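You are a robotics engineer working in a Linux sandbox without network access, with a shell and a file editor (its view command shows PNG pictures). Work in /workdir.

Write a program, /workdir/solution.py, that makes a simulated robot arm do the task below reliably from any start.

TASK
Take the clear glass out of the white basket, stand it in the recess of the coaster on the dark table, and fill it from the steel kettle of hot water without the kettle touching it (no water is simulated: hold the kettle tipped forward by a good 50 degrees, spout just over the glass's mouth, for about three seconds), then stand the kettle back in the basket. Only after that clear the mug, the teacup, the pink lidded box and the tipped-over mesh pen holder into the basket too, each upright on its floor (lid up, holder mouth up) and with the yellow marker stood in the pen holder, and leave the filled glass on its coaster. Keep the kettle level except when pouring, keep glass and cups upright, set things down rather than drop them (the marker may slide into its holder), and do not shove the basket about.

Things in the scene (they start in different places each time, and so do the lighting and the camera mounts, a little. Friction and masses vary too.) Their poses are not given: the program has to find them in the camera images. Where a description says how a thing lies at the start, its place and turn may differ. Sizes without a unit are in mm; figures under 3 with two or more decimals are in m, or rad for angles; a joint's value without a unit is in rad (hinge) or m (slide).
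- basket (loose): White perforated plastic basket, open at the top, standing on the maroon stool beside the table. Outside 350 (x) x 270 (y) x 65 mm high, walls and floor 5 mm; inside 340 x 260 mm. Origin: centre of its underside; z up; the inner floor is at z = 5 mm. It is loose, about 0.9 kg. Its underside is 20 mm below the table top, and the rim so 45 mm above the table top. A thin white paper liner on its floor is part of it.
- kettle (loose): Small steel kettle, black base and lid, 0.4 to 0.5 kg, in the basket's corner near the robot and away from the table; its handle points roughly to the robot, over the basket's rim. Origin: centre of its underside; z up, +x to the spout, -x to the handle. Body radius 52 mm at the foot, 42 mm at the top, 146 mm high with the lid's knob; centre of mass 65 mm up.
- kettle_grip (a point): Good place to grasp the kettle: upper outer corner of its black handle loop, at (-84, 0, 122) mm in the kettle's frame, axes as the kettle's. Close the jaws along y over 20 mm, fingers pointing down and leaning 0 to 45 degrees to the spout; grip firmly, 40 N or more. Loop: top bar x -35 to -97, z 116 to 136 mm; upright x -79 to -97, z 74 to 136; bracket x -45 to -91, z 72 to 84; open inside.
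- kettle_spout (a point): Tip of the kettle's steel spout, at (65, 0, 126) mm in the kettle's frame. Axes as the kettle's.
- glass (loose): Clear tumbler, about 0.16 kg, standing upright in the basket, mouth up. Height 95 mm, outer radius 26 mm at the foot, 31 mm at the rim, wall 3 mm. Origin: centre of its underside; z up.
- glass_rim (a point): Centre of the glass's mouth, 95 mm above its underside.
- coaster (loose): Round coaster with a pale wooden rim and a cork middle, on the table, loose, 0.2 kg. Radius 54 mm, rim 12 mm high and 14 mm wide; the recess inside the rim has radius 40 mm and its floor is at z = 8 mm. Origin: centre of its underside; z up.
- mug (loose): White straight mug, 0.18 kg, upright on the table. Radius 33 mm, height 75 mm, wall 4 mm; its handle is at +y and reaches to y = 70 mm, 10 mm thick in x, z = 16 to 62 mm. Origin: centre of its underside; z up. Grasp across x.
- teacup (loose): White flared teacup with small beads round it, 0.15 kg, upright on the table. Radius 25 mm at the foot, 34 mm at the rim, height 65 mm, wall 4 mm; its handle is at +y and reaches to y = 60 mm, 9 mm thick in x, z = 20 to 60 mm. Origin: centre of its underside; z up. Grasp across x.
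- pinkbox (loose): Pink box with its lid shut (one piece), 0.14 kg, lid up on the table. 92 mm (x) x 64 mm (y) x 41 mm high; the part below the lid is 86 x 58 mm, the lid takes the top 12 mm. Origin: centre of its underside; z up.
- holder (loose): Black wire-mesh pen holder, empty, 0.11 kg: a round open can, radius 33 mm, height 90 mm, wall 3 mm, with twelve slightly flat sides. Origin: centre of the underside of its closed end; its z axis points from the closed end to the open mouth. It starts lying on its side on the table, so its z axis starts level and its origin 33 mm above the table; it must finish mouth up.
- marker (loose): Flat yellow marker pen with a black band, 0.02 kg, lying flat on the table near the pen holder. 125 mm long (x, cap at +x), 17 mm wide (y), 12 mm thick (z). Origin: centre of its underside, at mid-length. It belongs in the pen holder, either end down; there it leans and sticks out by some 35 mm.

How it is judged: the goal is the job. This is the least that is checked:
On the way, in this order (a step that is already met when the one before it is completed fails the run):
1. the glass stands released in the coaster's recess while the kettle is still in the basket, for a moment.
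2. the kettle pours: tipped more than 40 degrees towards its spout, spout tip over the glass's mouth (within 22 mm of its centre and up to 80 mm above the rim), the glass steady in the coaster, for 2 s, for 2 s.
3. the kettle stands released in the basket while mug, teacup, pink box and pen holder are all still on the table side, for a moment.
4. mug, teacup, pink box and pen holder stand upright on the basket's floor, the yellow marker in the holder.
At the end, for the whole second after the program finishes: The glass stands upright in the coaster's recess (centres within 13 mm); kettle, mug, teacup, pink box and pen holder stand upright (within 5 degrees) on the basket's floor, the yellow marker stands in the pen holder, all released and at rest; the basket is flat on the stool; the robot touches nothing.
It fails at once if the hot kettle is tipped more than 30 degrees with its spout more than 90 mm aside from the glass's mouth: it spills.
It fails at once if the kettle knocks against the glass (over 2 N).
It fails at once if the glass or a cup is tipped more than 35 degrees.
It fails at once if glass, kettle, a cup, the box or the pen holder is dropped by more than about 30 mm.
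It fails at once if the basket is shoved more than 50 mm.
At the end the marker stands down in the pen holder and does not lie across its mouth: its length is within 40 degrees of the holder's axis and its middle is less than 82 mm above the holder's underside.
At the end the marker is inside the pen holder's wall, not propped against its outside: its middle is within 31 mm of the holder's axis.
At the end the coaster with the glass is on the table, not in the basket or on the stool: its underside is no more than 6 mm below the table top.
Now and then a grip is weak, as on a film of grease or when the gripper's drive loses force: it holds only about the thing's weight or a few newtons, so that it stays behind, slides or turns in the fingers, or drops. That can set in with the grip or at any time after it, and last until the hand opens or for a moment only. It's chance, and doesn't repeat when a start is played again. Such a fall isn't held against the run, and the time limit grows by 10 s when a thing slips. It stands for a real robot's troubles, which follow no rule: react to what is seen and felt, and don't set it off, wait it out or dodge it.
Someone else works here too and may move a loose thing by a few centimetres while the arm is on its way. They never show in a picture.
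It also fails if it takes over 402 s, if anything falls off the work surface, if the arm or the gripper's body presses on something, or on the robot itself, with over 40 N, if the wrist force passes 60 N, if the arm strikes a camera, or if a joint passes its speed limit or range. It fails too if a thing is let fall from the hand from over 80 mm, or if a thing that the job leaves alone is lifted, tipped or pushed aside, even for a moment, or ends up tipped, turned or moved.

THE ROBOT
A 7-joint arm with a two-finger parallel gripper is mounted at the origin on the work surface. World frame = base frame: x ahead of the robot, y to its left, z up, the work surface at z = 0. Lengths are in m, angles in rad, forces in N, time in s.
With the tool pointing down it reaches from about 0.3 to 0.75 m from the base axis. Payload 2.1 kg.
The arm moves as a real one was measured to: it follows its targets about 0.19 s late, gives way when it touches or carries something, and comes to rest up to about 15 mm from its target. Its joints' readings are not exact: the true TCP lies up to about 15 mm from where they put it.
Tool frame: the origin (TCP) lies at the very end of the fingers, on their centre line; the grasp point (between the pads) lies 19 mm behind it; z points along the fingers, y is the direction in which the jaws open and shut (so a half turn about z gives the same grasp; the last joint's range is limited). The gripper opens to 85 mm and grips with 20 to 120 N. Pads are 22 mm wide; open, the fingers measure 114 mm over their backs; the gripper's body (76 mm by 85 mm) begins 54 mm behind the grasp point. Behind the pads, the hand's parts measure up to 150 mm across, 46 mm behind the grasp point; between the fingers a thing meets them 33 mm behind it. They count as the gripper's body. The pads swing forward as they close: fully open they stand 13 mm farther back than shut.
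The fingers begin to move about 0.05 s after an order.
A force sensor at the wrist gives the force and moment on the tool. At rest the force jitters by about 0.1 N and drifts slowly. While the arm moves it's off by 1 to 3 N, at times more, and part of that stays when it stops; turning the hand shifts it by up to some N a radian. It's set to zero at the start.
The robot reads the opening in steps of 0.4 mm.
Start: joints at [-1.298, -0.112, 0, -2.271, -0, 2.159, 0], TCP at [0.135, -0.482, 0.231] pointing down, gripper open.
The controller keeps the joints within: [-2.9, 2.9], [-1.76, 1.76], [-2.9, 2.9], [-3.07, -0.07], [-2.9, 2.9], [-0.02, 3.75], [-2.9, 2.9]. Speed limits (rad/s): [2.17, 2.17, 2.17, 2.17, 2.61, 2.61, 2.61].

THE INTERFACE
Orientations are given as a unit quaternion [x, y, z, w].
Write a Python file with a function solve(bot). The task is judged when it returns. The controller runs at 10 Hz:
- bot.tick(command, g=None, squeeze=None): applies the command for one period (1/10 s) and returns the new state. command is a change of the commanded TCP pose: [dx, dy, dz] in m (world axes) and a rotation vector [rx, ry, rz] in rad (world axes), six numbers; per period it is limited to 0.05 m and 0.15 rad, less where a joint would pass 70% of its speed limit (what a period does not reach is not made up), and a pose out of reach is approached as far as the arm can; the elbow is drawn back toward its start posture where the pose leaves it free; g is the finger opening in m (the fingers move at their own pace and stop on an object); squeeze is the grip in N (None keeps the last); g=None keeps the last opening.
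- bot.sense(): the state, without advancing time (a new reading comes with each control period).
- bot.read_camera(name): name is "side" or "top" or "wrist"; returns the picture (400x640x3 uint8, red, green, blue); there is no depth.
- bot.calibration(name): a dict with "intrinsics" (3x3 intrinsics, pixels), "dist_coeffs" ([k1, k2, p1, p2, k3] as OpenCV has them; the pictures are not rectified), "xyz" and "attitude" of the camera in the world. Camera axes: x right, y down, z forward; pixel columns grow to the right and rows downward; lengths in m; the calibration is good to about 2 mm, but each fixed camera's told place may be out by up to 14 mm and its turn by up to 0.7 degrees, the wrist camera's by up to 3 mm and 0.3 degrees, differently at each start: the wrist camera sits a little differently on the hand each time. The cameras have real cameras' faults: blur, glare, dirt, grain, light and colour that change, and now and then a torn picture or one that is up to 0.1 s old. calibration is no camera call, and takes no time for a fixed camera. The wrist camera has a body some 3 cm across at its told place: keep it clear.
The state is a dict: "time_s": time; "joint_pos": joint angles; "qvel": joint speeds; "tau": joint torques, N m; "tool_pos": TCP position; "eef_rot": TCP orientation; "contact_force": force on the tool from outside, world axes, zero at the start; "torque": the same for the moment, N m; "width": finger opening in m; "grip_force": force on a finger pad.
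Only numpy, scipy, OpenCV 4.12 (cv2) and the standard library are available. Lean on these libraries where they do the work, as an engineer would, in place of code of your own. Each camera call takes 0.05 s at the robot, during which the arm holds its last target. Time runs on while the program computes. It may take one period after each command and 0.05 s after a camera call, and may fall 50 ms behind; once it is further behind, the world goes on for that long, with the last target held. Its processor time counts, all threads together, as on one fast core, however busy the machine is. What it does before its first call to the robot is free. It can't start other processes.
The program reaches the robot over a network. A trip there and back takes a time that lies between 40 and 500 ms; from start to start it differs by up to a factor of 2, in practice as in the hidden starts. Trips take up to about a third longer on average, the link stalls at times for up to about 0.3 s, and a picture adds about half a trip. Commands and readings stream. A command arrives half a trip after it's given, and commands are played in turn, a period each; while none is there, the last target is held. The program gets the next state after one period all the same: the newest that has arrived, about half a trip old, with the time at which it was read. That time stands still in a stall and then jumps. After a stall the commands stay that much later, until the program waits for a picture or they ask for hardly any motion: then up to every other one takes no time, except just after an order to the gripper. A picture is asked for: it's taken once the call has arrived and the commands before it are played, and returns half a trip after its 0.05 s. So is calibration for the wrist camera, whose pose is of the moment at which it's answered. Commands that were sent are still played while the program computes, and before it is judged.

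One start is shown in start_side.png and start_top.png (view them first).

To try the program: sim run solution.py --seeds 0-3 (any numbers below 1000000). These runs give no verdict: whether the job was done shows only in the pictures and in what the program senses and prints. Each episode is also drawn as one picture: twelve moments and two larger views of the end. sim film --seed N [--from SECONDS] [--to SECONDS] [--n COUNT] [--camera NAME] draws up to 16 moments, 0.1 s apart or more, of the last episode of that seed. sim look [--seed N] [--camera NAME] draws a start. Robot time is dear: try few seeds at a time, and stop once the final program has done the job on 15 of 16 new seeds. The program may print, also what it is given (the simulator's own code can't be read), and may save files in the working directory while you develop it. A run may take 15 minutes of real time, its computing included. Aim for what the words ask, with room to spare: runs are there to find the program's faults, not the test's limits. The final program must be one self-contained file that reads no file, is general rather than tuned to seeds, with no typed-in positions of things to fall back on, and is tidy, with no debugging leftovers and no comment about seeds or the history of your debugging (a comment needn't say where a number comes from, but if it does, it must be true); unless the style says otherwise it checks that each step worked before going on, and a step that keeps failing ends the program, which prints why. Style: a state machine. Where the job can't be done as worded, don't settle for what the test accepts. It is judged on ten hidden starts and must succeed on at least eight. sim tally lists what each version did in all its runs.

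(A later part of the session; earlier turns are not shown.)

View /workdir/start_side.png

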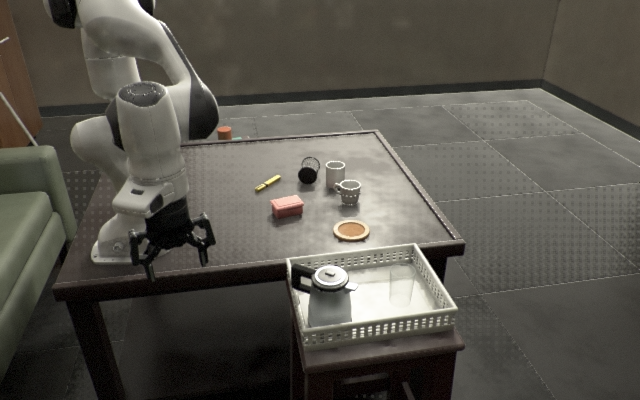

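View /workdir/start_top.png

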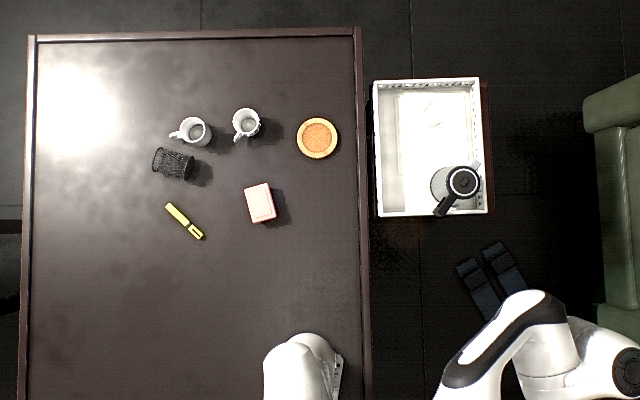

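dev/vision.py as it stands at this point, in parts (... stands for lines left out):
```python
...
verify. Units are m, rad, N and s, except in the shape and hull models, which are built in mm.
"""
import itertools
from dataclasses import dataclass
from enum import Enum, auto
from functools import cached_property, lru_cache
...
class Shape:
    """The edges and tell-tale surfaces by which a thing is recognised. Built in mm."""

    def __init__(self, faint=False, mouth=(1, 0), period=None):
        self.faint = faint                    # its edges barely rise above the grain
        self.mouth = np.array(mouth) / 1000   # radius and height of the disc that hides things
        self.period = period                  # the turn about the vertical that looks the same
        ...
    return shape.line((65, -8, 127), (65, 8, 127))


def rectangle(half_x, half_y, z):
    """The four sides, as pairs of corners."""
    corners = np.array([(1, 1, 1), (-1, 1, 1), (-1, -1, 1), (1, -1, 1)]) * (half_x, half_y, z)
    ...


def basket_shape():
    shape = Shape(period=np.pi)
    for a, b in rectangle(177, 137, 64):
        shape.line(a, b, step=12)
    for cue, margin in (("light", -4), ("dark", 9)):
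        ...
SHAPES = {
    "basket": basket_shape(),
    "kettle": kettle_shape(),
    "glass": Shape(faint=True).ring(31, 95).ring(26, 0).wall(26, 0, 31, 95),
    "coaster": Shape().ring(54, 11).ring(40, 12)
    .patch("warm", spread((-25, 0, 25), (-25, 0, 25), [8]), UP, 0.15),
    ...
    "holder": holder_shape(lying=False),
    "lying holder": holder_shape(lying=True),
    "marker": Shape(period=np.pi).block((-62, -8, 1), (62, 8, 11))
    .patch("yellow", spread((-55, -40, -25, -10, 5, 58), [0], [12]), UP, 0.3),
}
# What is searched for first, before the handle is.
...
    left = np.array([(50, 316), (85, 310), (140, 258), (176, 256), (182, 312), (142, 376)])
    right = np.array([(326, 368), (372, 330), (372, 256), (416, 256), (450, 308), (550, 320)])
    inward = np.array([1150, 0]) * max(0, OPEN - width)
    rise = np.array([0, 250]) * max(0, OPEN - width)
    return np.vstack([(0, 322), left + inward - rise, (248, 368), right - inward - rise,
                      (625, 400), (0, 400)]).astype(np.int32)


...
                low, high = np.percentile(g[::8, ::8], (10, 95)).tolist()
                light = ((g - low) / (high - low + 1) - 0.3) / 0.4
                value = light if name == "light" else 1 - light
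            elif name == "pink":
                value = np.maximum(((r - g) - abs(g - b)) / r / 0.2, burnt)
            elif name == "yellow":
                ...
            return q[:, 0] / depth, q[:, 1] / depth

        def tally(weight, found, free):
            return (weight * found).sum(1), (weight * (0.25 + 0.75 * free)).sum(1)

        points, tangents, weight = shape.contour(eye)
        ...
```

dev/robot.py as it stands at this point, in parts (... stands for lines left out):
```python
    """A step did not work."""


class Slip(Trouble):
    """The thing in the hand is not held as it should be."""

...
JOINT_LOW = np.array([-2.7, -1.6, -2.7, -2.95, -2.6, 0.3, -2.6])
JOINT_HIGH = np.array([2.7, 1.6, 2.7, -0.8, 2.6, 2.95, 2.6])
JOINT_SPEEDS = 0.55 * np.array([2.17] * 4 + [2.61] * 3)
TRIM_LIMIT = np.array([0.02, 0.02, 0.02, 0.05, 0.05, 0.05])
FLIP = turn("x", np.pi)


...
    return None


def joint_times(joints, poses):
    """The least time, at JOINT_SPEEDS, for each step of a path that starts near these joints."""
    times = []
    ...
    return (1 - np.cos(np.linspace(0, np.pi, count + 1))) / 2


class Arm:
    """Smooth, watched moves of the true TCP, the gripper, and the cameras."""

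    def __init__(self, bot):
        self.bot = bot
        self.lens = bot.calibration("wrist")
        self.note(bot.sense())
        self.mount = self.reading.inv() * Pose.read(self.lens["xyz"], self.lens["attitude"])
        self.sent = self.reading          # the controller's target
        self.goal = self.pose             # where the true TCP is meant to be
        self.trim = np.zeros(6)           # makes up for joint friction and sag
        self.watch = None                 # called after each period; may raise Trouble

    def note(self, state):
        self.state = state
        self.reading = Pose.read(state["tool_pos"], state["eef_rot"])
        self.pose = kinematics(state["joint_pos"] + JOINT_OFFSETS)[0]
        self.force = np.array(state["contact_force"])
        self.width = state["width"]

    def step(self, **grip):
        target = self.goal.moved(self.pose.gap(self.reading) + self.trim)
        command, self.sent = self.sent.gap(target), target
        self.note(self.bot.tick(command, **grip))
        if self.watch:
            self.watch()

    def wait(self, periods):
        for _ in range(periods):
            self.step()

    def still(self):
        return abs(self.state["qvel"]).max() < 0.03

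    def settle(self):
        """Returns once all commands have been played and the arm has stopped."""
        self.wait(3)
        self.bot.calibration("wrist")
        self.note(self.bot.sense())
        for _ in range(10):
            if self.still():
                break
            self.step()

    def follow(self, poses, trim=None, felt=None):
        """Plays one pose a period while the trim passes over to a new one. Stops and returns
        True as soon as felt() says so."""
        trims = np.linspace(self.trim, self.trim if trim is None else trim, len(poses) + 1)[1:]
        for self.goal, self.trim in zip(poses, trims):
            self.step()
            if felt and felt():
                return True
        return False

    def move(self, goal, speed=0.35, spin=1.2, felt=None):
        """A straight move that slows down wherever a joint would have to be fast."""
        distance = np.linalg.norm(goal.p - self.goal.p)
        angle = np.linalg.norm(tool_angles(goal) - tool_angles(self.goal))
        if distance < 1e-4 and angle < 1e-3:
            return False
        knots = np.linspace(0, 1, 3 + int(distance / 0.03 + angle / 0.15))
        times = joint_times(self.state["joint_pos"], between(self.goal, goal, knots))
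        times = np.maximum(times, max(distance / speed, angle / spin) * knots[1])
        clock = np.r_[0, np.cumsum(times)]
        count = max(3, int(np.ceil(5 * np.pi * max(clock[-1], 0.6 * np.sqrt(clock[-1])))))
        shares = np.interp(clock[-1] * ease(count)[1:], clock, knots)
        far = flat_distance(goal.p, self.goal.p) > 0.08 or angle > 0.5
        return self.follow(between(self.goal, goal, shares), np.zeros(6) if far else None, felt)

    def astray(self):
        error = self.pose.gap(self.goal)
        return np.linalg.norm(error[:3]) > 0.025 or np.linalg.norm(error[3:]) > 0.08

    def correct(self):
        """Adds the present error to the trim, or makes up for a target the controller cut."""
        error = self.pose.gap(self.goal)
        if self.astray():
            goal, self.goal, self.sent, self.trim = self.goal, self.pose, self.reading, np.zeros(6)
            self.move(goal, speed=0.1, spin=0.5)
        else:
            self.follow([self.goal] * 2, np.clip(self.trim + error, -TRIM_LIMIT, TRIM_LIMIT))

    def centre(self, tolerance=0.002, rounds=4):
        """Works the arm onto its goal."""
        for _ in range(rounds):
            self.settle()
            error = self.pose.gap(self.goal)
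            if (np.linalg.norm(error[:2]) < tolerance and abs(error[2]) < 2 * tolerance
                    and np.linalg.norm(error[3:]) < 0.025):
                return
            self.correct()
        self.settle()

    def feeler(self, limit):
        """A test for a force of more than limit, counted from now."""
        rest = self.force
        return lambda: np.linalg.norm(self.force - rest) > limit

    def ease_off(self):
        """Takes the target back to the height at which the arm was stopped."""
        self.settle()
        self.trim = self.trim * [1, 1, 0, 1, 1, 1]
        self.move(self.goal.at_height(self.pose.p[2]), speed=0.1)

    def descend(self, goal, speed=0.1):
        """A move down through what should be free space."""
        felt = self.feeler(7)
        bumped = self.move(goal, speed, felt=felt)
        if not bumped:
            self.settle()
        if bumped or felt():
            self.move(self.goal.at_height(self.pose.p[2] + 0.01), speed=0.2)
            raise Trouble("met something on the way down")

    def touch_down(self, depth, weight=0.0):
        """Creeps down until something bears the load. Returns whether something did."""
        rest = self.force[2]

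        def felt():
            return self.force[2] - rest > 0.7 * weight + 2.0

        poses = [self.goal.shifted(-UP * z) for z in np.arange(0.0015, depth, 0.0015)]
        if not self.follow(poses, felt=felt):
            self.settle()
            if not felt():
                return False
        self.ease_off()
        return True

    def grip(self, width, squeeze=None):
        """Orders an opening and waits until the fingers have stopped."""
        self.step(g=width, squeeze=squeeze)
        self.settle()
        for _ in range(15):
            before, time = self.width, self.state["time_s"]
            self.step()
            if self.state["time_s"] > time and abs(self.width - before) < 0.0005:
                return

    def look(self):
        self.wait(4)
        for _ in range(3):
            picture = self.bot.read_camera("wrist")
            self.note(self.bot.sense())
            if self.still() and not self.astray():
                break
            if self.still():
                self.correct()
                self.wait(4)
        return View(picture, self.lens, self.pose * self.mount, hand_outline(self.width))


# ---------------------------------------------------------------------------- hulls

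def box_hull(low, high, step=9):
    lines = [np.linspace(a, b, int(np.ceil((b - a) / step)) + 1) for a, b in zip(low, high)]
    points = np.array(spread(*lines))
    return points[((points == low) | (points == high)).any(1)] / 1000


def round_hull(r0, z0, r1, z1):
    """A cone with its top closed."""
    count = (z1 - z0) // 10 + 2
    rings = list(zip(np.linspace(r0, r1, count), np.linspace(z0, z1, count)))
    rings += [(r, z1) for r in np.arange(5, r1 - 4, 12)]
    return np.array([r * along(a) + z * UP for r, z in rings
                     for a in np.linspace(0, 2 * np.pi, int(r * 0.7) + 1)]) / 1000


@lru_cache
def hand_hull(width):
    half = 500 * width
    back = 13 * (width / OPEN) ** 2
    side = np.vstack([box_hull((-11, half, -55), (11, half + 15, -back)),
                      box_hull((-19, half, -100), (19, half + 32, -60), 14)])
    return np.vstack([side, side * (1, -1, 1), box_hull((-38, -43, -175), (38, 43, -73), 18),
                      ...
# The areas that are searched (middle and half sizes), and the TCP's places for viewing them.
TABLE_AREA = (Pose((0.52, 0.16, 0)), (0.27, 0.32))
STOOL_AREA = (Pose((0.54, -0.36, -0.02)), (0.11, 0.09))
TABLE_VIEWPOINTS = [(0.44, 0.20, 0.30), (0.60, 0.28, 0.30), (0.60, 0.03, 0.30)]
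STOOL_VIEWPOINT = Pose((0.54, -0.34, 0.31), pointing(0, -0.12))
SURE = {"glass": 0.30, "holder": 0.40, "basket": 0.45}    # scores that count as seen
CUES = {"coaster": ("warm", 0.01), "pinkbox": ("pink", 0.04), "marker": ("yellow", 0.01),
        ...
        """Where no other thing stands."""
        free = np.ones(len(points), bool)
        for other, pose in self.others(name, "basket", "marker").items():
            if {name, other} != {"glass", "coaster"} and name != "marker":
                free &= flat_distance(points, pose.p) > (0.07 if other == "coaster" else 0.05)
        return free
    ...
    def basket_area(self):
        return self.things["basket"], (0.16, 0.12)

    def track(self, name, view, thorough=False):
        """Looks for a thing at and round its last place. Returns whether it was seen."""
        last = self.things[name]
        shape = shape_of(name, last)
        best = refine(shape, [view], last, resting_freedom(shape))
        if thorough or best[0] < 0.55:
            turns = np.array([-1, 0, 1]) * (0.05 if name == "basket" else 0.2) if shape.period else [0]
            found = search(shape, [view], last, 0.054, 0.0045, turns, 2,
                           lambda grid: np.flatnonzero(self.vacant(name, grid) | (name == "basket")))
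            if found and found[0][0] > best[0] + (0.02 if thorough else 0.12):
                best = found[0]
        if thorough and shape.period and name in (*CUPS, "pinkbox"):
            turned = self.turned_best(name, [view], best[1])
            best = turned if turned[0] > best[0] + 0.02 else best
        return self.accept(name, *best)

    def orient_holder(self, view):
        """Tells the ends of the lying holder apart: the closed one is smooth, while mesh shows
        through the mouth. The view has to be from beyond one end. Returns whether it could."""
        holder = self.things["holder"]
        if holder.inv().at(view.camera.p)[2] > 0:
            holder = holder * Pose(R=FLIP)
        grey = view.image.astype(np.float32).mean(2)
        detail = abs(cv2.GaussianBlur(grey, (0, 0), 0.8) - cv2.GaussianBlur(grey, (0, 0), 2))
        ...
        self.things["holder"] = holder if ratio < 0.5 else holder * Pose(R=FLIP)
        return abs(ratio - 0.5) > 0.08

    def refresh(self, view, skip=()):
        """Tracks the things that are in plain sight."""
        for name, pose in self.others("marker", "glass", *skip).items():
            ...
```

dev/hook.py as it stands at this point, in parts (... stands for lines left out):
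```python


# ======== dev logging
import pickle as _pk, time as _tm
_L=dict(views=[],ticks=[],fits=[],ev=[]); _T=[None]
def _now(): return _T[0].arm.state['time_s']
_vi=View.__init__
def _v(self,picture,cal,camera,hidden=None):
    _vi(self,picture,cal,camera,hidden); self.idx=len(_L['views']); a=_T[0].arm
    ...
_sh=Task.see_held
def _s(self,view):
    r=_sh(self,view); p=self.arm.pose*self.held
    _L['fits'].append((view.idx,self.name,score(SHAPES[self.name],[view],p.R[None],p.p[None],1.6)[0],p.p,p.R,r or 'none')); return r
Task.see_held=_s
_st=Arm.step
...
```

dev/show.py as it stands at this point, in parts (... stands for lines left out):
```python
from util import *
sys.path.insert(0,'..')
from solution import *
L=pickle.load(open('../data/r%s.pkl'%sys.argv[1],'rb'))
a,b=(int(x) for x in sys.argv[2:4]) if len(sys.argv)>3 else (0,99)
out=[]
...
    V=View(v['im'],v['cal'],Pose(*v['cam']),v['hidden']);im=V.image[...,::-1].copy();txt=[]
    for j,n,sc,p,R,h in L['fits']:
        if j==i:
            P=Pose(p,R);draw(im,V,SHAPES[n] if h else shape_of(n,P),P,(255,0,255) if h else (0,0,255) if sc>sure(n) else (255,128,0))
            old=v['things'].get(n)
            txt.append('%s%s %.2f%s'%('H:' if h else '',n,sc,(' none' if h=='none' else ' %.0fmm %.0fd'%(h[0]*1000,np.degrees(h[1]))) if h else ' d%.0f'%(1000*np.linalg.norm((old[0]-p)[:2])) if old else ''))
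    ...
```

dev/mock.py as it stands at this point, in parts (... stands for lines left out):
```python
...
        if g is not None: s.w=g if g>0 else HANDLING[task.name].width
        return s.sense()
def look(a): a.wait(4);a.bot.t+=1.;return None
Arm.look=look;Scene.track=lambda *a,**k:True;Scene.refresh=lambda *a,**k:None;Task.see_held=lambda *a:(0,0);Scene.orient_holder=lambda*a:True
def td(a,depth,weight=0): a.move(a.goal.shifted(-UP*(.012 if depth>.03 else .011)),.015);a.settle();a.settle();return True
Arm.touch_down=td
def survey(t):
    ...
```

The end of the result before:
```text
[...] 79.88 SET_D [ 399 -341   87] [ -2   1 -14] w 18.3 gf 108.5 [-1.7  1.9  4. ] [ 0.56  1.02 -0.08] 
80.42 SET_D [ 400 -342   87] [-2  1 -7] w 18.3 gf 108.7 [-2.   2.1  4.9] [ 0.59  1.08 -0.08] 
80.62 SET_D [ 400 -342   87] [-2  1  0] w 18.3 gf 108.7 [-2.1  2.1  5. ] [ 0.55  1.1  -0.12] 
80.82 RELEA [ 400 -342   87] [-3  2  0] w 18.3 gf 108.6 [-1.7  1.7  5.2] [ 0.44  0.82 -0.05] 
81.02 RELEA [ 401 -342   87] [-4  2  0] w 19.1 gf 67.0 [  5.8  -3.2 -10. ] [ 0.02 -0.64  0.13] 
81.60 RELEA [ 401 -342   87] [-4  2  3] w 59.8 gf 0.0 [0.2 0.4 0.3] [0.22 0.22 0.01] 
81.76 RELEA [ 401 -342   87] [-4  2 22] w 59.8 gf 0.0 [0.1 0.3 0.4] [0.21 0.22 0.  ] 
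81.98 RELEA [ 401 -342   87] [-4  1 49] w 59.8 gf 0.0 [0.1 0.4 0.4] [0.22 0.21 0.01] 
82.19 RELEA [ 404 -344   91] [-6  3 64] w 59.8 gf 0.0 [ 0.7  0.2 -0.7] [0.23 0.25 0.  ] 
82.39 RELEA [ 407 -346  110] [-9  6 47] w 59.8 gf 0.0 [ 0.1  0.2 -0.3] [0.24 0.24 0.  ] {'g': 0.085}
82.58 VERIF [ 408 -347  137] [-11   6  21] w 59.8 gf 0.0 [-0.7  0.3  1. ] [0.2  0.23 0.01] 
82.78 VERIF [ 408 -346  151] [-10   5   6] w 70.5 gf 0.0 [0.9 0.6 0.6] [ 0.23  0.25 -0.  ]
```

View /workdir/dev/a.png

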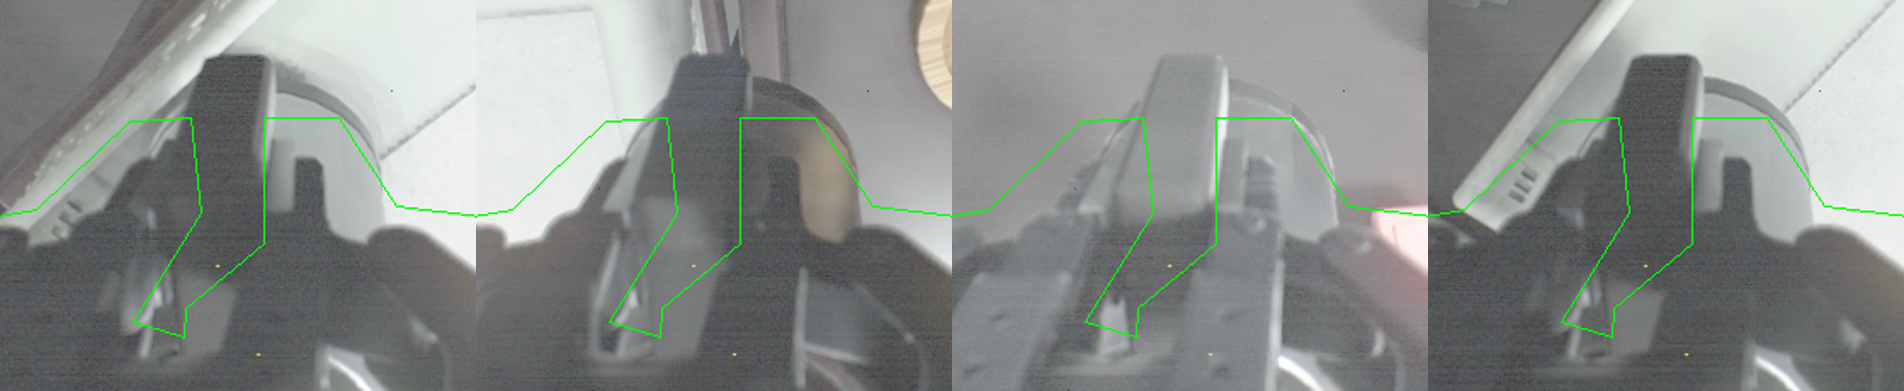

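```bash
cd /workdir/dev; python3 - <<'E'
from sub import sub
# ---------- vision
sub('vision.py','''    def __init__(self, faint=False, mouth=(1, 0), period=None):
''','''    def __init__(self, faint=False, mouth=(1, 0), period=None, unseen=0.25):
        self.unseen = unseen                  # how much a part out of sight counts as missing
''','(weight * (0.25 + 0.75 * free)).sum(1)','(weight * (shape.unseen + (1 - shape.unseen) * free)).sum(1)',
'shape = Shape(period=np.pi)\n    for a, b in rectangle','shape = Shape(period=np.pi, unseen=0.08)\n    for a, b in rectangle',
'def rectangle(','''def held_kettle_shape():
    """What shows of the kettle beside the fingers that hold it: foot, flank and handle."""
    shape = Shape(faint=True, unseen=0.05).wall(52, 8, 48, 60)
    shape.ring(52.5, 0, flare=0, weight=1.5).ring(52, 8, flare=0)
    for y in (-10, 10):
        shape.line((-95, y, 76), (-95, y, 120))
    return shape.line((-96.5, -8, 75), (-96.5, 8, 75), weight=2, step=2)


def rectangle(''','''    "glass": Shape''','''    "held kettle": held_kettle_shape(),
    "glass": Shape''',
'''5, 58), [0], [12]), UP, 0.3),''','''5, 58), [0], [12]), UP, 0.25)
    .patch("not yellow", spread((-84, -76, -69, 69, 76, 84), [0], [6]), UP, 0.15),''',
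'''            elif name == "pink":''','''            elif name == "not yellow":
                value = 1 - self.cue("yellow")[..., 0]
            elif name == "pink":''',
'''    rise = np.array([0, 250]) * max(0, OPEN - width)
    return np.vstack([(0, 322), left + inward - rise, (248, 368), right - inward - rise,
                      (625, 400), (0, 400)]).astype(np.int32)''','''    return np.vstack([(0, 322), left + inward, (248, 368), right - inward,
                      (625, 400), (0, 400)]).astype(np.int32)''')
# ---------- robot
s=open('robot.py').read()
a=s.index("class Arm:");b=s.index("# ---------------------------------------------------------------------------- hulls")
s=s[:a]+'''class Arm:
    """Smooth, watched moves of the true TCP, the gripper, and the cameras."""

    def __init__(self, bot):
        self.bot = bot
        self.lens = bot.calibration("wrist")
        self.note(bot.sense())
        self.mount = self.reading.inv() * Pose.read(self.lens["xyz"], self.lens["attitude"])
        self.sent = self.reading          # the controller's target
        self.goal = self.pose             # where the true TCP is meant to be
        self.trim = np.zeros(6)           # makes up for joint friction and sag
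        self.load = 0.0                   # weight in the hand
        self.rested = True                # nothing was ordered since the arm was seen at rest
        self.watch = None                 # called after each period; may raise Trouble

    def note(self, state):
        self.state = state
        self.reading = Pose.read(state["tool_pos"], state["eef_rot"])
        self.pose = kinematics(state["joint_pos"] + JOINT_OFFSETS)[0]
        self.force = np.array(state["contact_force"])
        self.width = state["width"]

    def step(self, **grip):
        target = self.goal.moved(self.pose.gap(self.reading) + self.trim)
        command, self.sent = self.sent.gap(target), target
        self.note(self.bot.tick(command, **grip))
        if self.watch:
            self.watch()

    def wait(self, periods):
        for _ in range(periods):
            self.step()

    def still(self):
        return abs(self.state["qvel"]).max() < 0.03

    def settle(self):
        """Returns once all commands have been played and the arm has stopped."""
        if self.rested:
            return
        self.wait(3)
        self.bot.calibration("wrist")     # answered only after the commands before it
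        self.note(self.bot.sense())
        for _ in range(10):
            if self.still():
                break
            self.step()
        self.rested = True

    def sag_trim(self):
        return np.array([0, 0, SAG + SAG_PER_NEWTON * self.load, 0, 0, 0])

    def follow(self, poses, trim=None, felt=None):
        """Plays one pose a period while the trim passes over to a new one. Stops and returns
        True as soon as felt() says so."""
        self.rested = False
        trims = np.linspace(self.trim, self.trim if trim is None else trim, len(poses) + 1)[1:]
        for self.goal, self.trim in zip(poses, trims):
            self.step()
            if felt and felt():
                return True
        return False

    def move(self, goal, speed=0.35, spin=1.2, felt=None):
        """A straight move that slows down wherever a joint would have to be fast."""
        distance = np.linalg.norm(goal.p - self.goal.p)
        angle = np.linalg.norm(tool_angles(goal) - tool_angles(self.goal))
        if distance < 1e-4 and angle < 1e-3:
            return False
        knots = np.linspace(0, 1, 3 + int(distance / 0.03 + angle / 0.15))
        times = joint_times(self.state["joint_pos"], between(self.goal, goal, knots))
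        times = np.maximum(times, max(distance / speed, angle / spin) * knots[1])
        clock = np.r_[0, np.cumsum(times)]
        count = max(3, int(np.ceil(5 * np.pi * max(clock[-1], 0.6 * np.sqrt(clock[-1])))))
        shares = np.interp(clock[-1] * ease(count)[1:], clock, knots)
        trim = None
        if flat_distance(goal.p, self.goal.p) > 0.08 or angle > 0.5:
            trim = self.sag_trim()
        elif goal.p[2] - self.goal.p[2] > 0.015:
            trim = self.trim * [1, 1, 0, 1, 1, 1] + self.sag_trim()
        return self.follow(between(self.goal, goal, shares), trim, felt)

    def astray(self):
        """Whether the arm is farther from its target than friction and sag explain."""
        error = self.reading.gap(self.sent) - self.sag_trim()
        return np.linalg.norm(error[:3]) > 0.022 or np.linalg.norm(error[3:]) > 0.07

    def correct(self):
        """Adds the present error to the trim, or makes up for a target the controller cut."""
        if self.astray():
            goal, self.goal, self.trim = self.goal, self.pose, self.sag_trim()
            self.sent = self.reading.moved(self.trim)
            self.move(goal, speed=0.1, spin=0.5)
        else:
            self.follow([self.goal] * 2, self.trim + self.pose.gap(self.goal))

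    def centre(self, tolerance=0.002, rounds=3):
        """Works the arm onto its goal."""
        for _ in range(rounds):
            self.settle()
            error = self.pose.gap(self.goal)
            if (np.linalg.norm(error[:2]) < tolerance and abs(error[2]) < 2 * tolerance
                    and np.linalg.norm(error[3:]) < 0.03):
                return
            self.correct()
        self.settle()

    def feeler(self, limit):
        """A test for a force of more than limit, counted from now."""
        rest = self.force
        return lambda: np.linalg.norm(self.force - rest) > limit

    def back_off(self, height):
        """Takes the target back to some height above where the arm was stopped."""
        self.trim = self.trim * [1, 1, 0, 1, 1, 1]
        self.move(self.goal.at_height(self.pose.p[2] + height), speed=0.2)

    def descend(self, goal, speed=0.1):
        """A move down through what should be free space."""
        felt = self.feeler(6)
        bumped = self.move(goal, speed, felt=felt)
        if not bumped:
            self.settle()
        if bumped or felt():
            self.back_off(0.025)
            raise Trouble("met something on the way down")

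    def touch_down(self, depth):
        """Creeps down until something bears the load. Returns whether something did."""
        limit = self.force[2] + 0.7 * self.load + 2.0

        def felt():
            return self.force[2] > limit

        poses = [self.goal.shifted(-UP * z) for z in np.arange(0.0016, depth, 0.0016)]
        if not self.follow(poses, felt=felt):
            self.settle()
            if not felt():
                return False
        self.settle()
        self.back_off(0)
        return True

    def grip(self, width, squeeze=None):
        """Orders an opening and waits until the fingers have stopped."""
        self.step(g=width, squeeze=squeeze)
        self.rested = False
        self.settle()
        for _ in range(15):
            before, time = self.width, self.state["time_s"]
            self.step()
            if self.state["time_s"] > time and abs(self.width - before) < 0.0005:
                return

    def look(self):
        """A view of the wrist camera, taken at rest."""
        for _ in range(3):
            self.wait(0 if self.rested else 4)
            picture = self.bot.read_camera("wrist")
            self.note(self.bot.sense())
            view = View(picture, self.lens, self.pose * self.mount, hand_outline(self.width))
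            self.rested = self.still()
            if self.rested and not self.astray():
                break
            if self.rested:
                self.correct()
        return view

    def look_from_side(self):
        lens = self.bot.calibration("side")
        return View(self.bot.read_camera("side"), lens, Pose.read(lens["xyz"], lens["attitude"]))


'''+s[b:]
a=s.index("    def track(");b=s.index("    def orient_holder")
s=s[:a]+'''    def track(self, name, view, thorough=False):
        """Looks for a thing at and round its last place. Returns whether it was seen. Unless
        thorough, it takes strong evidence to believe that the thing has moved."""
        last = self.things[name]
        shape = shape_of(name, last)
        best = refine(shape, [view], last, resting_freedom(shape))
        if thorough or best[0] < 0.55:
            turns = np.array([-1, 0, 1]) * (0.05 if name == "basket" else 0.2) if shape.period else [0]
            found = search(shape, [view], last, 0.054, 0.0045, turns, 2,
                           lambda grid: np.flatnonzero(self.vacant(name, grid)))
            if found and found[0][0] > (best[0] + 0.02 if thorough else max(best[0] + 0.15, 0.55)):
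                best = found[0]
        if thorough and name in (*CUPS, "pinkbox"):
            turned = self.turned_best(name, [view], best[1])
            best = turned if turned[0] > best[0] + 0.02 else best
        if name == "basket" and best[0] > sure(name) and flat_distance(best[1].p, last.p) > 0.012:
            shift = self.resting(name, best[1]) * last.inv()
            self.things.update({other: shift * pose for other, pose in self.others(name).items()
                                if self.in_basket(pose.p)})
        return self.accept(name, *best)

'''+s[b:]
a=s.index("    def refresh(")
s=s[:a]+'''    def refresh(self, view, skip=(), cover=None):
        """Tracks the things that are in plain sight; cover is the hull of a thing in the way."""
        free = view.free.copy()
        if cover is not None:
            cv2.fillConvexPoly(free, cv2.convexHull(view.project(cover).astype(np.int32)), 0)
        for name in [name for name in HULLS if name in self.things and name not in ("glass", *skip)]:
            share = view.read(free, self.things[name].at(HULLS[name][::5])).mean()
            if share > (0.15 if name == "basket" else 0.8):
                self.track(name, view)
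        self.keep_glass_on_coaster()

    def keep_glass_on_coaster(self):
        glass, coaster = self.things.get("glass"), self.things["coaster"]
        if glass and glass.p[2] == RECESS and flat_distance(glass.p, coaster.p) > 0.016:
            self.things["glass"] = coaster.at_height(RECESS)

    def sees_marker_in_holder(self, view):
        """Whether something yellow runs from the holder's floor up and out of its mouth."""
        disc = np.vstack([radius * SPOKES for radius in (0.006, 0.015, 0.024)])
        foot, mouth = (disc - 0.04 * UP)[:, None, None], (disc + 0.045 * UP)[None, :, None]
        lines = foot + np.linspace(0.3, 1.3, 12)[:, None] * (mouth - foot)
        yellow = view.read(view.cue("yellow"), self.things["holder"].at(lines.reshape(-1, 3)))
        return yellow[:, 0].reshape(-1, 12).mean(1).max() > 0.55

    def in_place(self, name):
        pose = self.things[name]
        if name == "glass":
            return flat_distance(pose.p, self.things["coaster"].p) < 0.009
        return name != "marker" and not is_lying(pose) and self.in_basket(pose.p)
'''
open('robot.py','w').write(s)
sub('robot.py','TRIM_LIMIT = np.array([0.02, 0.02, 0.02, 0.05, 0.05, 0.05])\nFLIP','SAG, SAG_PER_NEWTON = 0.003, 0.0018    # how far the TCP hangs below its target\nFLIP',
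'''class Slip(Trouble):''','''class Lost(Trouble):
    """A thing is not where it was thought to be."""


class Slip(Trouble):''',
'''            if {name, other} != {"glass", "coaster"} and name != "marker":''','''            if {name, other} != {"glass", "coaster"} and name not in ("marker", "basket"):''',
'def joint_times','''def within_reach(tool):
    """The tool pose, drawn in towards the robot if it is too far out."""
    for inward in np.arange(0, 0.1, 0.015):
        nearer = tool.shifted(-inward * along(bearing(tool.p)))
        if joints_for(nearer) is not None:
            return nearer
    return tool


def joint_times''',
'[(0.44, 0.20, 0.30), (0.60, 0.28, 0.30), (0.60, 0.03, 0.30)]','[(0.42, 0.20, 0.30), (0.57, 0.28, 0.30), (0.56, 0.03, 0.30)]',
'Pose((0.54, -0.34, 0.31)','Pose((0.52, -0.34, 0.31)')
# ---------- task
s=open('task.py').read()
a=s.index("class State(")
s=s[:a]+'''class State(Enum):
    SURVEY = auto()
    CHOOSE = auto()
    FIND = auto()
    INSPECT = auto()
    ALIGN = auto()
    GRASP = auto()
    LIFT = auto()
    AIM = auto()
    POUR = auto()
    CARRY = auto()
    SET_DOWN = auto()
    RELEASE = auto()
    VERIFY = auto()
    RECOVER = auto()
    REVIEW = auto()
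    DONE = auto()


class Task:
    """The state machine. Each state is a method that returns the next state or raises Trouble."""

    TRIES = 6
    STAGES = (("glass",), ("kettle",), ("mug", "teacup", "pinkbox"), ("holder",), ("marker",))

    def __init__(self, bot):
        self.arm, self.scene = Arm(bot), Scene()
        self.done, self.poured = set(), False
        self.failures = Counter()
        self.trouble = None     # what last went wrong, and in which state
        self.name = None        # the thing being dealt with
        self.plan = None        # its grasp
        self.held = None        # its pose in the tool frame while it is in the hand
        self.held_width = None
        self.origin = None      # the pose from which it was taken
        self.place = None       # the pose in which it is to be set down
        self.pour_path = None   # tool poses from level to fully tipped

    def run(self):
        state = State.SURVEY
        while state is not State.DONE:
            try:
                state = getattr(self, state.name.lower())()
            except Trouble as trouble:
                subject = self.name or "survey"
                self.failures[subject] += 1
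                self.say(f"{subject}, {state.name}: {trouble}")
                if self.failures[subject] >= self.TRIES:
                    self.say(f"giving up on the {subject} after {self.TRIES} tries: {trouble}")
                    return
                self.trouble = trouble, state
                state = State.RECOVER if self.name else State.SURVEY
        self.say("done")

    def say(self, text):
        print(f"{self.arm.state['time_s']:6.1f} s  {text}")

    # ---- moving about

    def travel(self, goal):
        """Up, across at the lowest height that clears everything, and down."""
        arm, start = self.arm, self.arm.goal
        if flat_distance(start.p, goal.p) < 0.012 and np.linalg.norm(start.gap(goal)[3:]) < 0.15:
            arm.move(goal, speed=0.15)
            return
        hull = hand_hull(self.plan.opening if self.held else OPEN)
        if self.held:
            hull = np.vstack([hull, self.held.at(HULLS[self.name])])
        space = Space(self.scene.things, aside=0.5)
        shares = np.linspace(0, 1, 6 + int(flat_distance(start.p, goal.p) / 0.05))
        for height in np.arange(min(start.p[2], goal.p[2]), 0.4, 0.01):
            ends = [pose.at_height(max(pose.p[2], height)) for pose in (start, goal)]
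            if all(pose.at(hull)[:, 2].min() > HEADROOM and space.room(hull, [pose], HEADROOM) == HEADROOM
                   for pose in between(*ends, shares)):
                break
        speed, spin = (0.25, 0.8) if self.held and self.name == "kettle" else (0.35, 1.2)
        if ends[0].p[2] > start.p[2]:
            arm.move(within_reach(ends[0]), 0.25)
        if ends[1].p[2] > goal.p[2]:
            arm.move(within_reach(ends[1]), speed, spin)
            if arm.move(goal, 0.15, felt=arm.feeler(9)):
                arm.back_off(0.04)
                raise Trouble("met something on the way down")
        else:
            arm.move(goal, speed, spin)

    def view_from(self, tool):
        self.travel(tool)
        return self.arm.look()

    def viewpoint(self, tool):
        """A viewing pose; after a failure it is another, so that glare falls elsewhere."""
        tries = self.failures[self.name or "survey"]
        return within_reach(tool.shifted(0.04 * min(tries, 1) * along(2.4 * tries)))

    def table_views(self):
        points = TABLE_VIEWPOINTS
        if self.name and self.arm.goal.p[1] < 0.1:
            points = points[::-1]
        return [self.view_from(self.viewpoint(Pose(point, pointing(0)))) for point in points]

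    def basket_view(self):
        """A view from so low over the basket that the exposure suits its white floor."""
        basket = self.scene.things["basket"]
        tool = Pose(basket.at([0.06, 0.015, 0.19]), pointing(basket.yaw, -0.2))
        return self.view_from(self.viewpoint(tool))

    # ---- the thing in the hand

    def has_left(self):
        return abs(self.arm.width - self.held_width) > 0.006

    def watch_grip(self):
        if self.has_left():
            raise Slip("it has left the fingers")

    def held_hull(self):
        return (self.arm.pose * self.held).at(HULLS[self.name])

    def see_held(self, view):
        """Measures how the thing sits in the hand. Returns how far it has slid and turned, or
        None if it can't be made out."""
        tool = self.arm.pose
        shape = SHAPES["held kettle" if self.name == "kettle" else self.name]
        expected = tool * self.held
        pivot = tool.at([0, 0, -0.03 if self.name in ("glass", *CUPS) else -0.015])
        x, y, z = tool.R.T
        freedom = [np.r_[x, 0, 0, 0] * 0.002, np.r_[y, 0, 0, 0] * 0.002, np.r_[z, 0, 0, 0] * 0.003,
                   np.r_[np.cross(y, expected.p - pivot), y] * 0.03]
        value, seen = refine(shape, [view], expected, freedom)
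        if value < 0.55:
            turns = Rotation.from_rotvec(np.outer(np.arange(-1.0, 1.0, 0.025), y)).as_matrix()
            starts = [Pose(pivot + R @ (expected.p - pivot) - slide * UP, R @ expected.R)
                      for R in turns for slide in np.arange(0, 0.036, 0.003)]
            values = score(shape, [view], np.array([start.R for start in starts]),
                           np.array([start.p for start in starts]), 3)
            other = max((refine(shape, [view], starts[i], freedom) for i in np.argsort(-values)[:3]),
                        key=first)
            if other[0] > value + 0.12:
                value, seen = other
        if value < 0.3:
            return None
        slid = np.linalg.norm(seen.at(expected.inv().at(pivot)) - pivot)
        turned = np.linalg.norm(expected.gap(seen)[3:])
        if slid > 0.006 or turned > 0.07:
            self.held = tool.inv() * seen
        return slid, turned

    def let_go(self, rise=0.07):
        """Opens the hand where it is, and lifts it clear."""
        arm = self.arm
        arm.watch, arm.load, self.held = None, 0.0, None
        arm.grip(self.plan.opening)
        arm.move(within_reach(arm.goal.shifted(rise * UP)), speed=0.15)
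        arm.step(g=OPEN)

    def pour_pending(self):
        return self.name == "kettle" and not self.poured

    # ---- states

    def survey(self):
        scene = self.scene
        scene.things.clear()
        views = self.table_views()
        for name in ("coaster", "pinkbox", "marker"):
            if not scene.find(name, views, TABLE_AREA):
                raise Trouble(f"can't find the {name}")
        if not scene.find_cups(views):
            raise Trouble("can't find the cups")
        if not scene.find("holder", views, TABLE_AREA):
            raise Trouble("can't find the holder")
        view = self.view_from(self.viewpoint(STOOL_VIEWPOINT))
        if not scene.find_basket(view):
            raise Trouble("can't find the basket")
        if not scene.find("kettle", [view], scene.basket_area(), inside=True):
            raise Trouble("can't find the kettle")
        self.name = "glass"
        return State.FIND

    def choose(self):
        for stage in self.STAGES:
            names = [name for name in stage if name not in self.done]
            if names:
                self.name, self.plan = names[0], None
                if len(names) > 1:
                    self.name = min(names, key=lambda name: plan_grasp(self.scene, name)[0])
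                return State.INSPECT
        return State.REVIEW

    def find(self):
        """Searches the basket and the table for the thing, the likelier one first."""
        scene, name = self.scene, self.name
        likely = name not in scene.things or scene.in_basket(scene.things[name].p, -0.03)
        for inside in (likely, not likely):
            if not inside:
                views = self.table_views()
            elif name == "glass":
                views = [self.basket_view()]
            else:
                views = [self.view_from(self.viewpoint(STOOL_VIEWPOINT)), self.basket_view()]
            scene.refresh(views[0], skip=[name])
            if scene.find(name, views, scene.basket_area() if inside else TABLE_AREA, inside):
                return State.INSPECT
        raise Lost("can't find it standing anywhere")

    def inspect(self):
        """A lying holder is looked at from beyond one end, to see which is the mouth."""
        scene = self.scene
        thing = scene.things[self.name]
        if self.name != "holder" or not is_lying(thing):
            return State.ALIGN
        yaw = bearing(thing.p) + wrap(bearing(thing.R[:, 2]) - bearing(thing.p), np.pi)
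        tool = Pose(thing.p - 0.07 * along(yaw), pointing(yaw, 0.2))
        view = self.view_from(self.viewpoint(tool.at_height(0.16 if scene.in_basket(thing.p) else 0.11)))
        if not scene.track("holder", view, thorough=True):
            raise Lost("it isn't where it was")
        if not scene.orient_holder(view):
            raise Trouble("can't tell its ends apart")
        return State.ALIGN

    def align(self):
        """Hovers over the thing until a picture confirms that it is where it was expected."""
        scene, name = self.scene, self.name
        _, self.plan = plan_grasp(scene, name)
        for _ in range(5):
            view = self.view_from(hover_for(scene, name, self.plan))
            if not scene.track(name, view, thorough=True):
                raise Lost("it isn't where it was")
            scene.refresh(view, skip=[name])
            if scene.in_place(name) and not self.pour_pending():
                return self.tick_off()
            before, (_, self.plan) = self.plan, plan_grasp(scene, name, keep=self.plan)
            change = before.tool.gap(self.plan.tool)
            if np.linalg.norm(change[:3]) < 0.01 and np.linalg.norm(change[3:]) < 0.15:
                return State.GRASP
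        raise Trouble("its place won't settle")

    def grasp(self):
        arm, name, handling = self.arm, self.name, HANDLING[self.name]
        tool = self.plan.tool
        arm.step(g=self.plan.opening)
        arm.move(tool.at_height(arm.goal.p[2]))
        if name == "marker":
            arm.descend(tool.shifted(0.014 * UP))
            arm.centre(0.003)
            if not arm.touch_down(0.035):
                raise Trouble("felt nothing under the fingers")
            if arm.pose.p[2] > tool.p[2] + 0.006:
                raise Trouble("the fingers met something beside it")
            arm.move(arm.goal.shifted(0.003 * UP))
        else:
            arm.descend(tool.shifted(0.032 * UP))
            arm.centre()
            arm.descend(tool)
            arm.centre(0.0035, rounds=1)
        arm.grip(0.0, handling.squeeze)
        if abs(arm.width - handling.width) > 0.006:
            raise Trouble(f"the fingers closed to {arm.width * 1000:.0f} mm")
        self.origin = self.scene.things.pop(name)
        held = arm.pose.inv() * self.origin
        aside = held.at(KETTLE_GRIP if name == "kettle" else np.zeros(3))[1]
        self.held, self.held_width = held.shifted([0, -aside, 0]), arm.width
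        return State.LIFT

    def lift(self):
        """Lifts the thing a little and checks that it has come along."""
        arm = self.arm
        arm.watch, arm.load = self.watch_grip, HANDLING[self.name].weight
        arm.move(arm.goal.at_height(arm.pose.p[2] + 0.028), speed=0.08)
        shift = self.see_held(arm.look())
        if shift and (shift[0] > 0.009 or shift[1] > 0.12):
            raise Slip(f"it slid {shift[0] * 1000:.0f} mm and turned {np.degrees(shift[1]):.0f} deg")
        return State.AIM if self.pour_pending() else State.CARRY

    def aim(self):
        """Looks at the glass with the kettle beside it, then brings the spout up to it. The
        wrist camera can't see it from there, so the side camera checks that it has stayed."""
        arm, scene = self.arm, self.scene
        glass = scene.things["glass"].p
        heading = bearing(glass)
        beside = glass - 0.14 * along(heading + np.pi / 2) + 0.04 * along(heading)
        kettle = Pose(beside, turn("z", heading)).at_height(0.08)
        view = self.view_from(within_reach(kettle * self.held.inv()))
        before = fit_from_side(arm.look_from_side(), scene.things["coaster"])
        shift = self.see_held(view)
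        if shift and shift[1] > 0.15:
            self.say("the kettle has turned in the fingers; putting it down to take a new grip")
            return State.CARRY
        if not scene.track("coaster", view, thorough=True):
            raise Trouble("can't see the coaster")
        scene.refresh(view, skip=["coaster"], cover=self.held_hull())
        scene.track("glass", view)
        mouth = scene.things["glass"].p + GLASS_HEIGHT * UP
        poses = pour_poses(mouth, *plan_pour(scene, self.held), POUR_PATH[-1, 0] * ease(30))
        self.pour_path = [pose * self.held.inv() for pose in poses]
        self.travel(self.pour_path[0])
        arm.centre(0.005, rounds=1)
        after = fit_from_side(arm.look_from_side(), scene.things["coaster"])
        if before and after and flat_distance(before.p, after.p) > 0.014:
            raise Trouble("the coaster has been moved")
        return State.POUR

    def pour(self):
        arm = self.arm
        arm.follow(self.pour_path[1:])
        arm.centre(0.004, rounds=1)
        start = arm.state["time_s"]
        self.see_held(arm.look())
        while arm.state["time_s"] < start + POUR_TIME:
            arm.step()
        kettle = arm.pose * self.held
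        offset = kettle.at(KETTLE_SPOUT) - self.scene.things["glass"].p - GLASS_HEIGHT * UP
        aside = np.linalg.norm(offset[:2])
        self.poured = aside < 0.016 and offset[2] < 0.07 and kettle.tilt > np.radians(48)
        self.say(f"poured at {np.degrees(kettle.tilt):.0f} deg, spout {aside * 1000:.0f} mm aside "
                 f"and {offset[2] * 1000:.0f} mm above the mouth")
        arm.follow(self.pour_path[::-1])
        if not self.poured:
            raise Trouble("the pour was off")
        return State.CARRY

    def destination(self):
        scene, name, held = self.scene, self.name, self.held
        if self.plan.relay:
            return plan_place(scene, name, held, table_options(scene, name, held))
        if name == "glass":
            return plan_place(scene.without("coaster"), name, held, coaster_options(scene, held))
        if name == "marker":
            return plan_place(scene.without("holder"), name, held, marker_options(scene, held))
        reserved = [(other, slot_pose(scene, other)) for other in ("pinkbox", "holder", *CUPS)
                    if other != name and other not in self.done]
        return plan_place(scene, name, held, basket_options(scene, name, held, self.place), reserved)

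    def carry(self):
        """Brings the thing over its place, and looks at both from there."""
        scene, name = self.scene, self.name
        target = None if self.plan.relay else {"glass": "coaster", "marker": "holder"}.get(name)
        self.place = None
        self.place = self.destination()
        for _ in range(4):
            tool = self.place * self.held.inv()
            above = 0.105 if target == "holder" else 0.085 if scene.in_basket(self.place.p) else 0.04
            view = self.view_from(tool.shifted(above * UP))
            self.see_held(view)
            scene.refresh(view, skip=[target], cover=self.held_hull())
            if target and not scene.track(target, view, thorough=True):
                raise Trouble(f"can't see the {target}")
            self.place = self.destination()
            change = tool.gap(self.place * self.held.inv())
            if np.linalg.norm(change[:3]) < 0.015 and np.linalg.norm(change[3:]) < 0.15:
                break
        return State.SET_DOWN

    def set_down(self):
        arm = self.arm
        tool = self.place * self.held.inv()
        arm.move(tool.at_height(arm.goal.p[2]), speed=0.1, spin=0.5)
        if self.name == "marker" and not self.plan.relay:
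            arm.centre(0.005, rounds=2)
            arm.descend(tool)
            return State.RELEASE
        arm.descend(tool.shifted(0.014 * UP))
        arm.centre(0.003 if self.name == "glass" else 0.006)
        if not arm.touch_down(0.045):
            raise Trouble("felt nothing under it")
        if arm.pose.p[2] > tool.p[2] + 0.018:
            raise Trouble("it has come down on something")
        return State.RELEASE

    def release(self):
        pose = self.arm.pose * self.held
        if self.name != "marker" or self.plan.relay:
            self.scene.things[self.name] = self.scene.resting(self.name, Pose(pose.p, self.place.R))
        self.let_go()
        return State.VERIFY

    def verify(self):
        scene, name = self.scene, self.name
        if self.plan.relay or self.pour_pending():
            return State.ALIGN
        view = self.arm.look()
        if name == "marker":
            if not scene.sees_marker_in_holder(view):
                raise Lost("can't see it in the holder")
        elif not scene.track(name, view):
            raise Lost("can't see it standing where it was put")
        elif not scene.in_place(name):
            raise Trouble("it stands off its place")
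        return self.tick_off()

    def tick_off(self):
        self.done.add(self.name)
        self.say(f"{self.name} is in place")
        return State.CHOOSE

    def recover(self):
        arm, scene, name = self.arm, self.scene, self.name
        trouble, state = self.trouble
        arm.watch = None
        last = self.held and arm.pose * self.held
        arm.settle()
        if not self.held:
            if state is State.GRASP:
                self.let_go()
            return State.FIND if isinstance(trouble, Lost) or name not in scene.things else State.INSPECT
        if state is State.LIFT:
            if not self.has_left():
                arm.touch_down(max(0, self.held_hull()[:, 2].min()
                                   - self.origin.at(HULLS[name])[:, 2].min()) + 0.02)
            scene.things[name] = self.origin
            self.let_go()
            return State.INSPECT
        if self.has_left():
            scene.things[name] = scene.resting(name, Pose(last.p, self.origin.R))
            self.let_go()
            return State.FIND
        arm.watch = self.watch_grip
        return State.AIM if self.pour_pending() else State.CARRY

    def review(self):
        """A last look at the basket, which also takes the hand well clear of everything."""
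        scene = self.scene
        view = self.view_from(self.viewpoint(STOOL_VIEWPOINT))
        scene.track("basket", view)
        for name in ("kettle", "mug", "teacup", "pinkbox"):
            if not (scene.track(name, view) and scene.in_place(name)):
                self.name = name
                self.done.remove(name)
                raise Lost("can't see it standing in the basket")
        return State.DONE


def solve(bot):
    Task(bot).run()
'''
open('task.py','w').write(s)
sub('task.py','POUR_PERIODS = 32','POUR_TIME = 2.6          # at full tilt; arriving and leaving add to it\nHEADROOM = 0.025         # kept under whatever is moved across',
'def basket_options(scene, name, held):\n','def basket_options(scene, name, held, keep):\n    """Places round the thing\'s slot; the place keep, chosen before, is preferred."""\n',
'''    return [(8 * flat_distance(point, slot.p) + 0.1 * abs(yaw - bearing(point)),
             Pose(point, turn("z", yaw) @ stood))
            for point in points[scene.in_basket(points, 0.045) & scene.vacant(name, points)]
            for yaw in yaws]
''','''    turns = [turn("z", yaw) @ stood for yaw in yaws]
    options = [(8 * flat_distance(point, slot.p) + 0.1 * abs(yaw - bearing(point)), Pose(point, R))
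               for point in points[scene.in_basket(points, 0.045) & scene.vacant(name, points)]
               for yaw, R in zip(yaws, turns)]
    if keep:
        options = [(penalty - 0.25 * (flat_distance(place.p, keep.p) < 0.01
                                      and np.trace(place.R @ keep.R.T) > 2.98), place)
                   for penalty, place in options]
    return options


def coaster_options(scene, held):
    point, stood = scene.things["coaster"].at_height(RECESS).p, upright("glass", held)
    return [(0.2 * abs(off), Pose(point, turn("z", bearing(point) + off) @ stood))
            for off in np.radians(np.arange(-90, 91, 15))]
''','{"kettle": [-20, -35, -50],','{"kettle": [-20, -35, -50, -70, -90, 10],')
open('robot.py','a').write('''

def fit_from_side(view, coaster):
    """The coaster's pose as the side camera has it, or None if it doesn't show."""
    value, pose = search(SHAPES["coaster"], [view], coaster, 0.07, 0.005, keep=2)[0]
    return pose if value > 0.45 else None
''')
sub('vision.py','from dataclasses','from collections import Counter\nfrom dataclasses')
sub('hook.py',"score(SHAPES[self.name],","score(SHAPES['held kettle' if self.name=='kettle' else self.name],","# ======== dev logging","# ======== dev logging\n_fs=fit_from_side\ndef fit_from_side(view,c):\n    r=search(SHAPES['coaster'],[view],c,.07,.005,keep=2)[0]; _L['fits'].append((view.idx,'coaster',r[0],r[1].p,r[1].R,False)); return r[1] if r[0]>.45 else None\n_oh=Scene.sees_marker_in_holder")
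sub('show.py',"SHAPES[n] if h else","SHAPES['held kettle' if n=='kettle' else n] if h else")
sub('mock.py',"Arm.look=look;","Arm.look_from_side=lambda a:None;S.fit_from_side=lambda*a:None;Scene.sees_marker_in_holder=lambda*a:True;Arm.look=look;","def td(a,depth,weight=0): a.move(a.goal.shifted(-UP*(.012 if depth>.03 else .011)),.015);a.settle();a.settle();return True","def td(a,depth,weight=0): a.move(a.goal.shifted(-UP*.014),.015);a.settle();return True\nS.SAG=S.SAG_PER_NEWTON=0")
E
sh build.sh; OMP_NUM_THREADS=1 python3 mock.py 4 8 | grep -v -E "(grasp|release) [a-z]* False|in place"
cat > t6.py <<'E'
from util import *
sys.path.insert(0,'..')
from solution import *
import types
L=pickle.load(open('../data/r%s.pkl'%sys.argv[1],'rb'))
out=[]
for i,v in enumerate(L['views']):
    if v['hidden'] is None: continue
    V=View(v['im'],v['cal'],Pose(*v['cam']),hand_outline(v['s']['width']))
    sc=Scene({k:Pose(*x) for k,x in v['things'].items()})
    if v['st']=='VERIFY' and v['name']=='marker': print('marker',sc.sees_marker_in_holder(V))
    if v['st']=='VERIFY' and v['name']=='holder': print('no marker',sc.sees_marker_in_holder(V))
    if v['held']:
        t=Task.__new__(Task);t.arm=types.SimpleNamespace(pose=kinematics(v['s']['joint_pos']+JOINT_OFFSETS)[0]);t.name=v['name'];res=[]
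        sp=SHAPES['held kettle' if t.name=='kettle' else t.name]
        for ang in(0,.2,-.3):
            t.held=Pose((0,0,-.02))*Pose(R=turn('y',ang))*Pose((0,0,.02))*Pose(*v['held']);r=t.see_held(V);p=t.arm.pose*t.held
            res.append('%.2f %s'%(refine(sp,[V],p,np.eye(6)[:3]*.002)[0],r and np.round([r[0]*1000,np.degrees(r[1])],1)))
        old=dict(sc.things);t.held=Pose(*v['held']);acc=[]
        sc.accept=lambda n,s,p:acc.append('%s %.2f d%.0f'%(n,s,1000*flat_distance(p.p,old[n].p)))
        sc.refresh(V,cover=t.held_hull())
        print(i,t.name,res,acc)
E
python3 t6.py 316338
```

```text
../data/sc_f330445.pkl
  56.0 s  poured at 56 deg, spout 0 mm aside and 36 mm above the mouth
 201.1 s  done
9.568924329
../data/sc_f334781.pkl
  56.2 s  poured at 56 deg, spout 0 mm aside and 36 mm above the mouth
    grasp holder True [516. 368.  15.] [57. -0. -0.] room 50 
    release holder True [439. 136.  15.] [57. -0. -0.] room 50 (array([-152.,  467.,   53.]), '50')
 215.2 s  done
12.746237927
../data/sc_f335923.pkl
  56.1 s  poured at 56 deg, spout 0 mm aside and 36 mm above the mouth
 202.4 s  done
12.683671646
../data/sc_f346880.pkl
  56.3 s  poured at 56 deg, spout 0 mm aside and 36 mm above the mouth
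 203.5 s  done
10.429685382999999
6 glass ['0.65 [3.8 0.7]', '0.75 [ 4.5 10.7]', '0.75 [ 3.8 17.9]'] ['basket 0.55 d49']
7 glass ['0.54 [0.2 0.4]', '0.58 [ 5.6 10.6]', '0.55 [ 2.7 16.7]'] ['pinkbox 0.77 d3']
10 kettle ['0.59 [2.9 0.9]', '0.60 [ 2.5 14. ]', '0.60 [ 2.6 14.4]'] ['basket 0.72 d1']
11 kettle ['0.53 [3.2 0.9]', '0.56 [ 3.5 10.9]', '0.57 [ 2.2 18.2]'] ['basket 0.57 d3', 'coaster 0.93 d1']
12 kettle ['0.49 [2.8 1.7]', '0.59 [3.5 9.7]', '0.59 [ 1.4 19. ]'] ['mug 0.79 d3', 'holder 0.69 d2', 'marker 0.74 d2']
13 kettle ['0.60 [3.  1.1]', '0.69 [ 5.  10.3]', '0.69 [ 2.6 18.3]'] ['basket 0.83 d4']
17 teacup ['0.38 [2.7 2.5]', '0.40 [5.  9.8]', '0.44 [ 2.9 14.4]'] []
18 teacup ['0.43 [0.8 0.7]', '0.37 [3.5 2.9]', '0.41 [ 2.6 20. ]'] ['basket 0.55 d5']
21 pinkbox ['0.58 [2.3 0.5]', '0.57 [3.3 0.3]', '0.60 [6.7 3.6]'] []
22 pinkbox ['0.47 [2.8 0.2]', '0.52 [1.7 0.7]', '0.35 [5.4 0.6]'] ['basket 0.66 d3']
25 mug ['0.46 [3.3 0.4]', '0.47 [ 3.6 11. ]', '0.48 [ 3.9 17.6]'] []
26 mug ['0.47 [0.6 0.2]', '0.47 [ 1.6 11.4]', '0.47 [ 2.6 16.8]'] ['basket 0.71 d5']
30 holder ['0.60 [0.9 1.6]', '0.66 [ 3.6 15.2]', '0.67 [ 4.3 13.5]'] ['marker 0.81 d3']
31 holder ['0.70 [2.2 0.4]', '0.73 [ 3.1 11. ]', '0.73 [ 1.7 17.8]'] ['basket 0.45 d6', 'mug 0.50 d7']
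32 holder ['0.74 [0.4 0.3]', '0.75 [ 1.2 11.1]', '0.75 [ 1.5 17.6]'] ['basket 0.47 d2', 'mug 0.53 d4', 'teacup 0.62 d8', 'pinkbox 0.72 d6']
no marker False
37 marker ['0.64 [3.6 0.7]', '0.59 [4.3 1.4]', '0.51 [1.8 1.4]'] []
38 marker ['0.57 [1.6 0.4]', '0.55 [2.8 0.5]', '0.49 [2.2 1.2]'] ['basket 0.63 d3', 'mug 0.64 d2', 'teacup 0.73 d8', 'pinkbox 0.75 d2', 'holder 0.54 d3']
marker True
```

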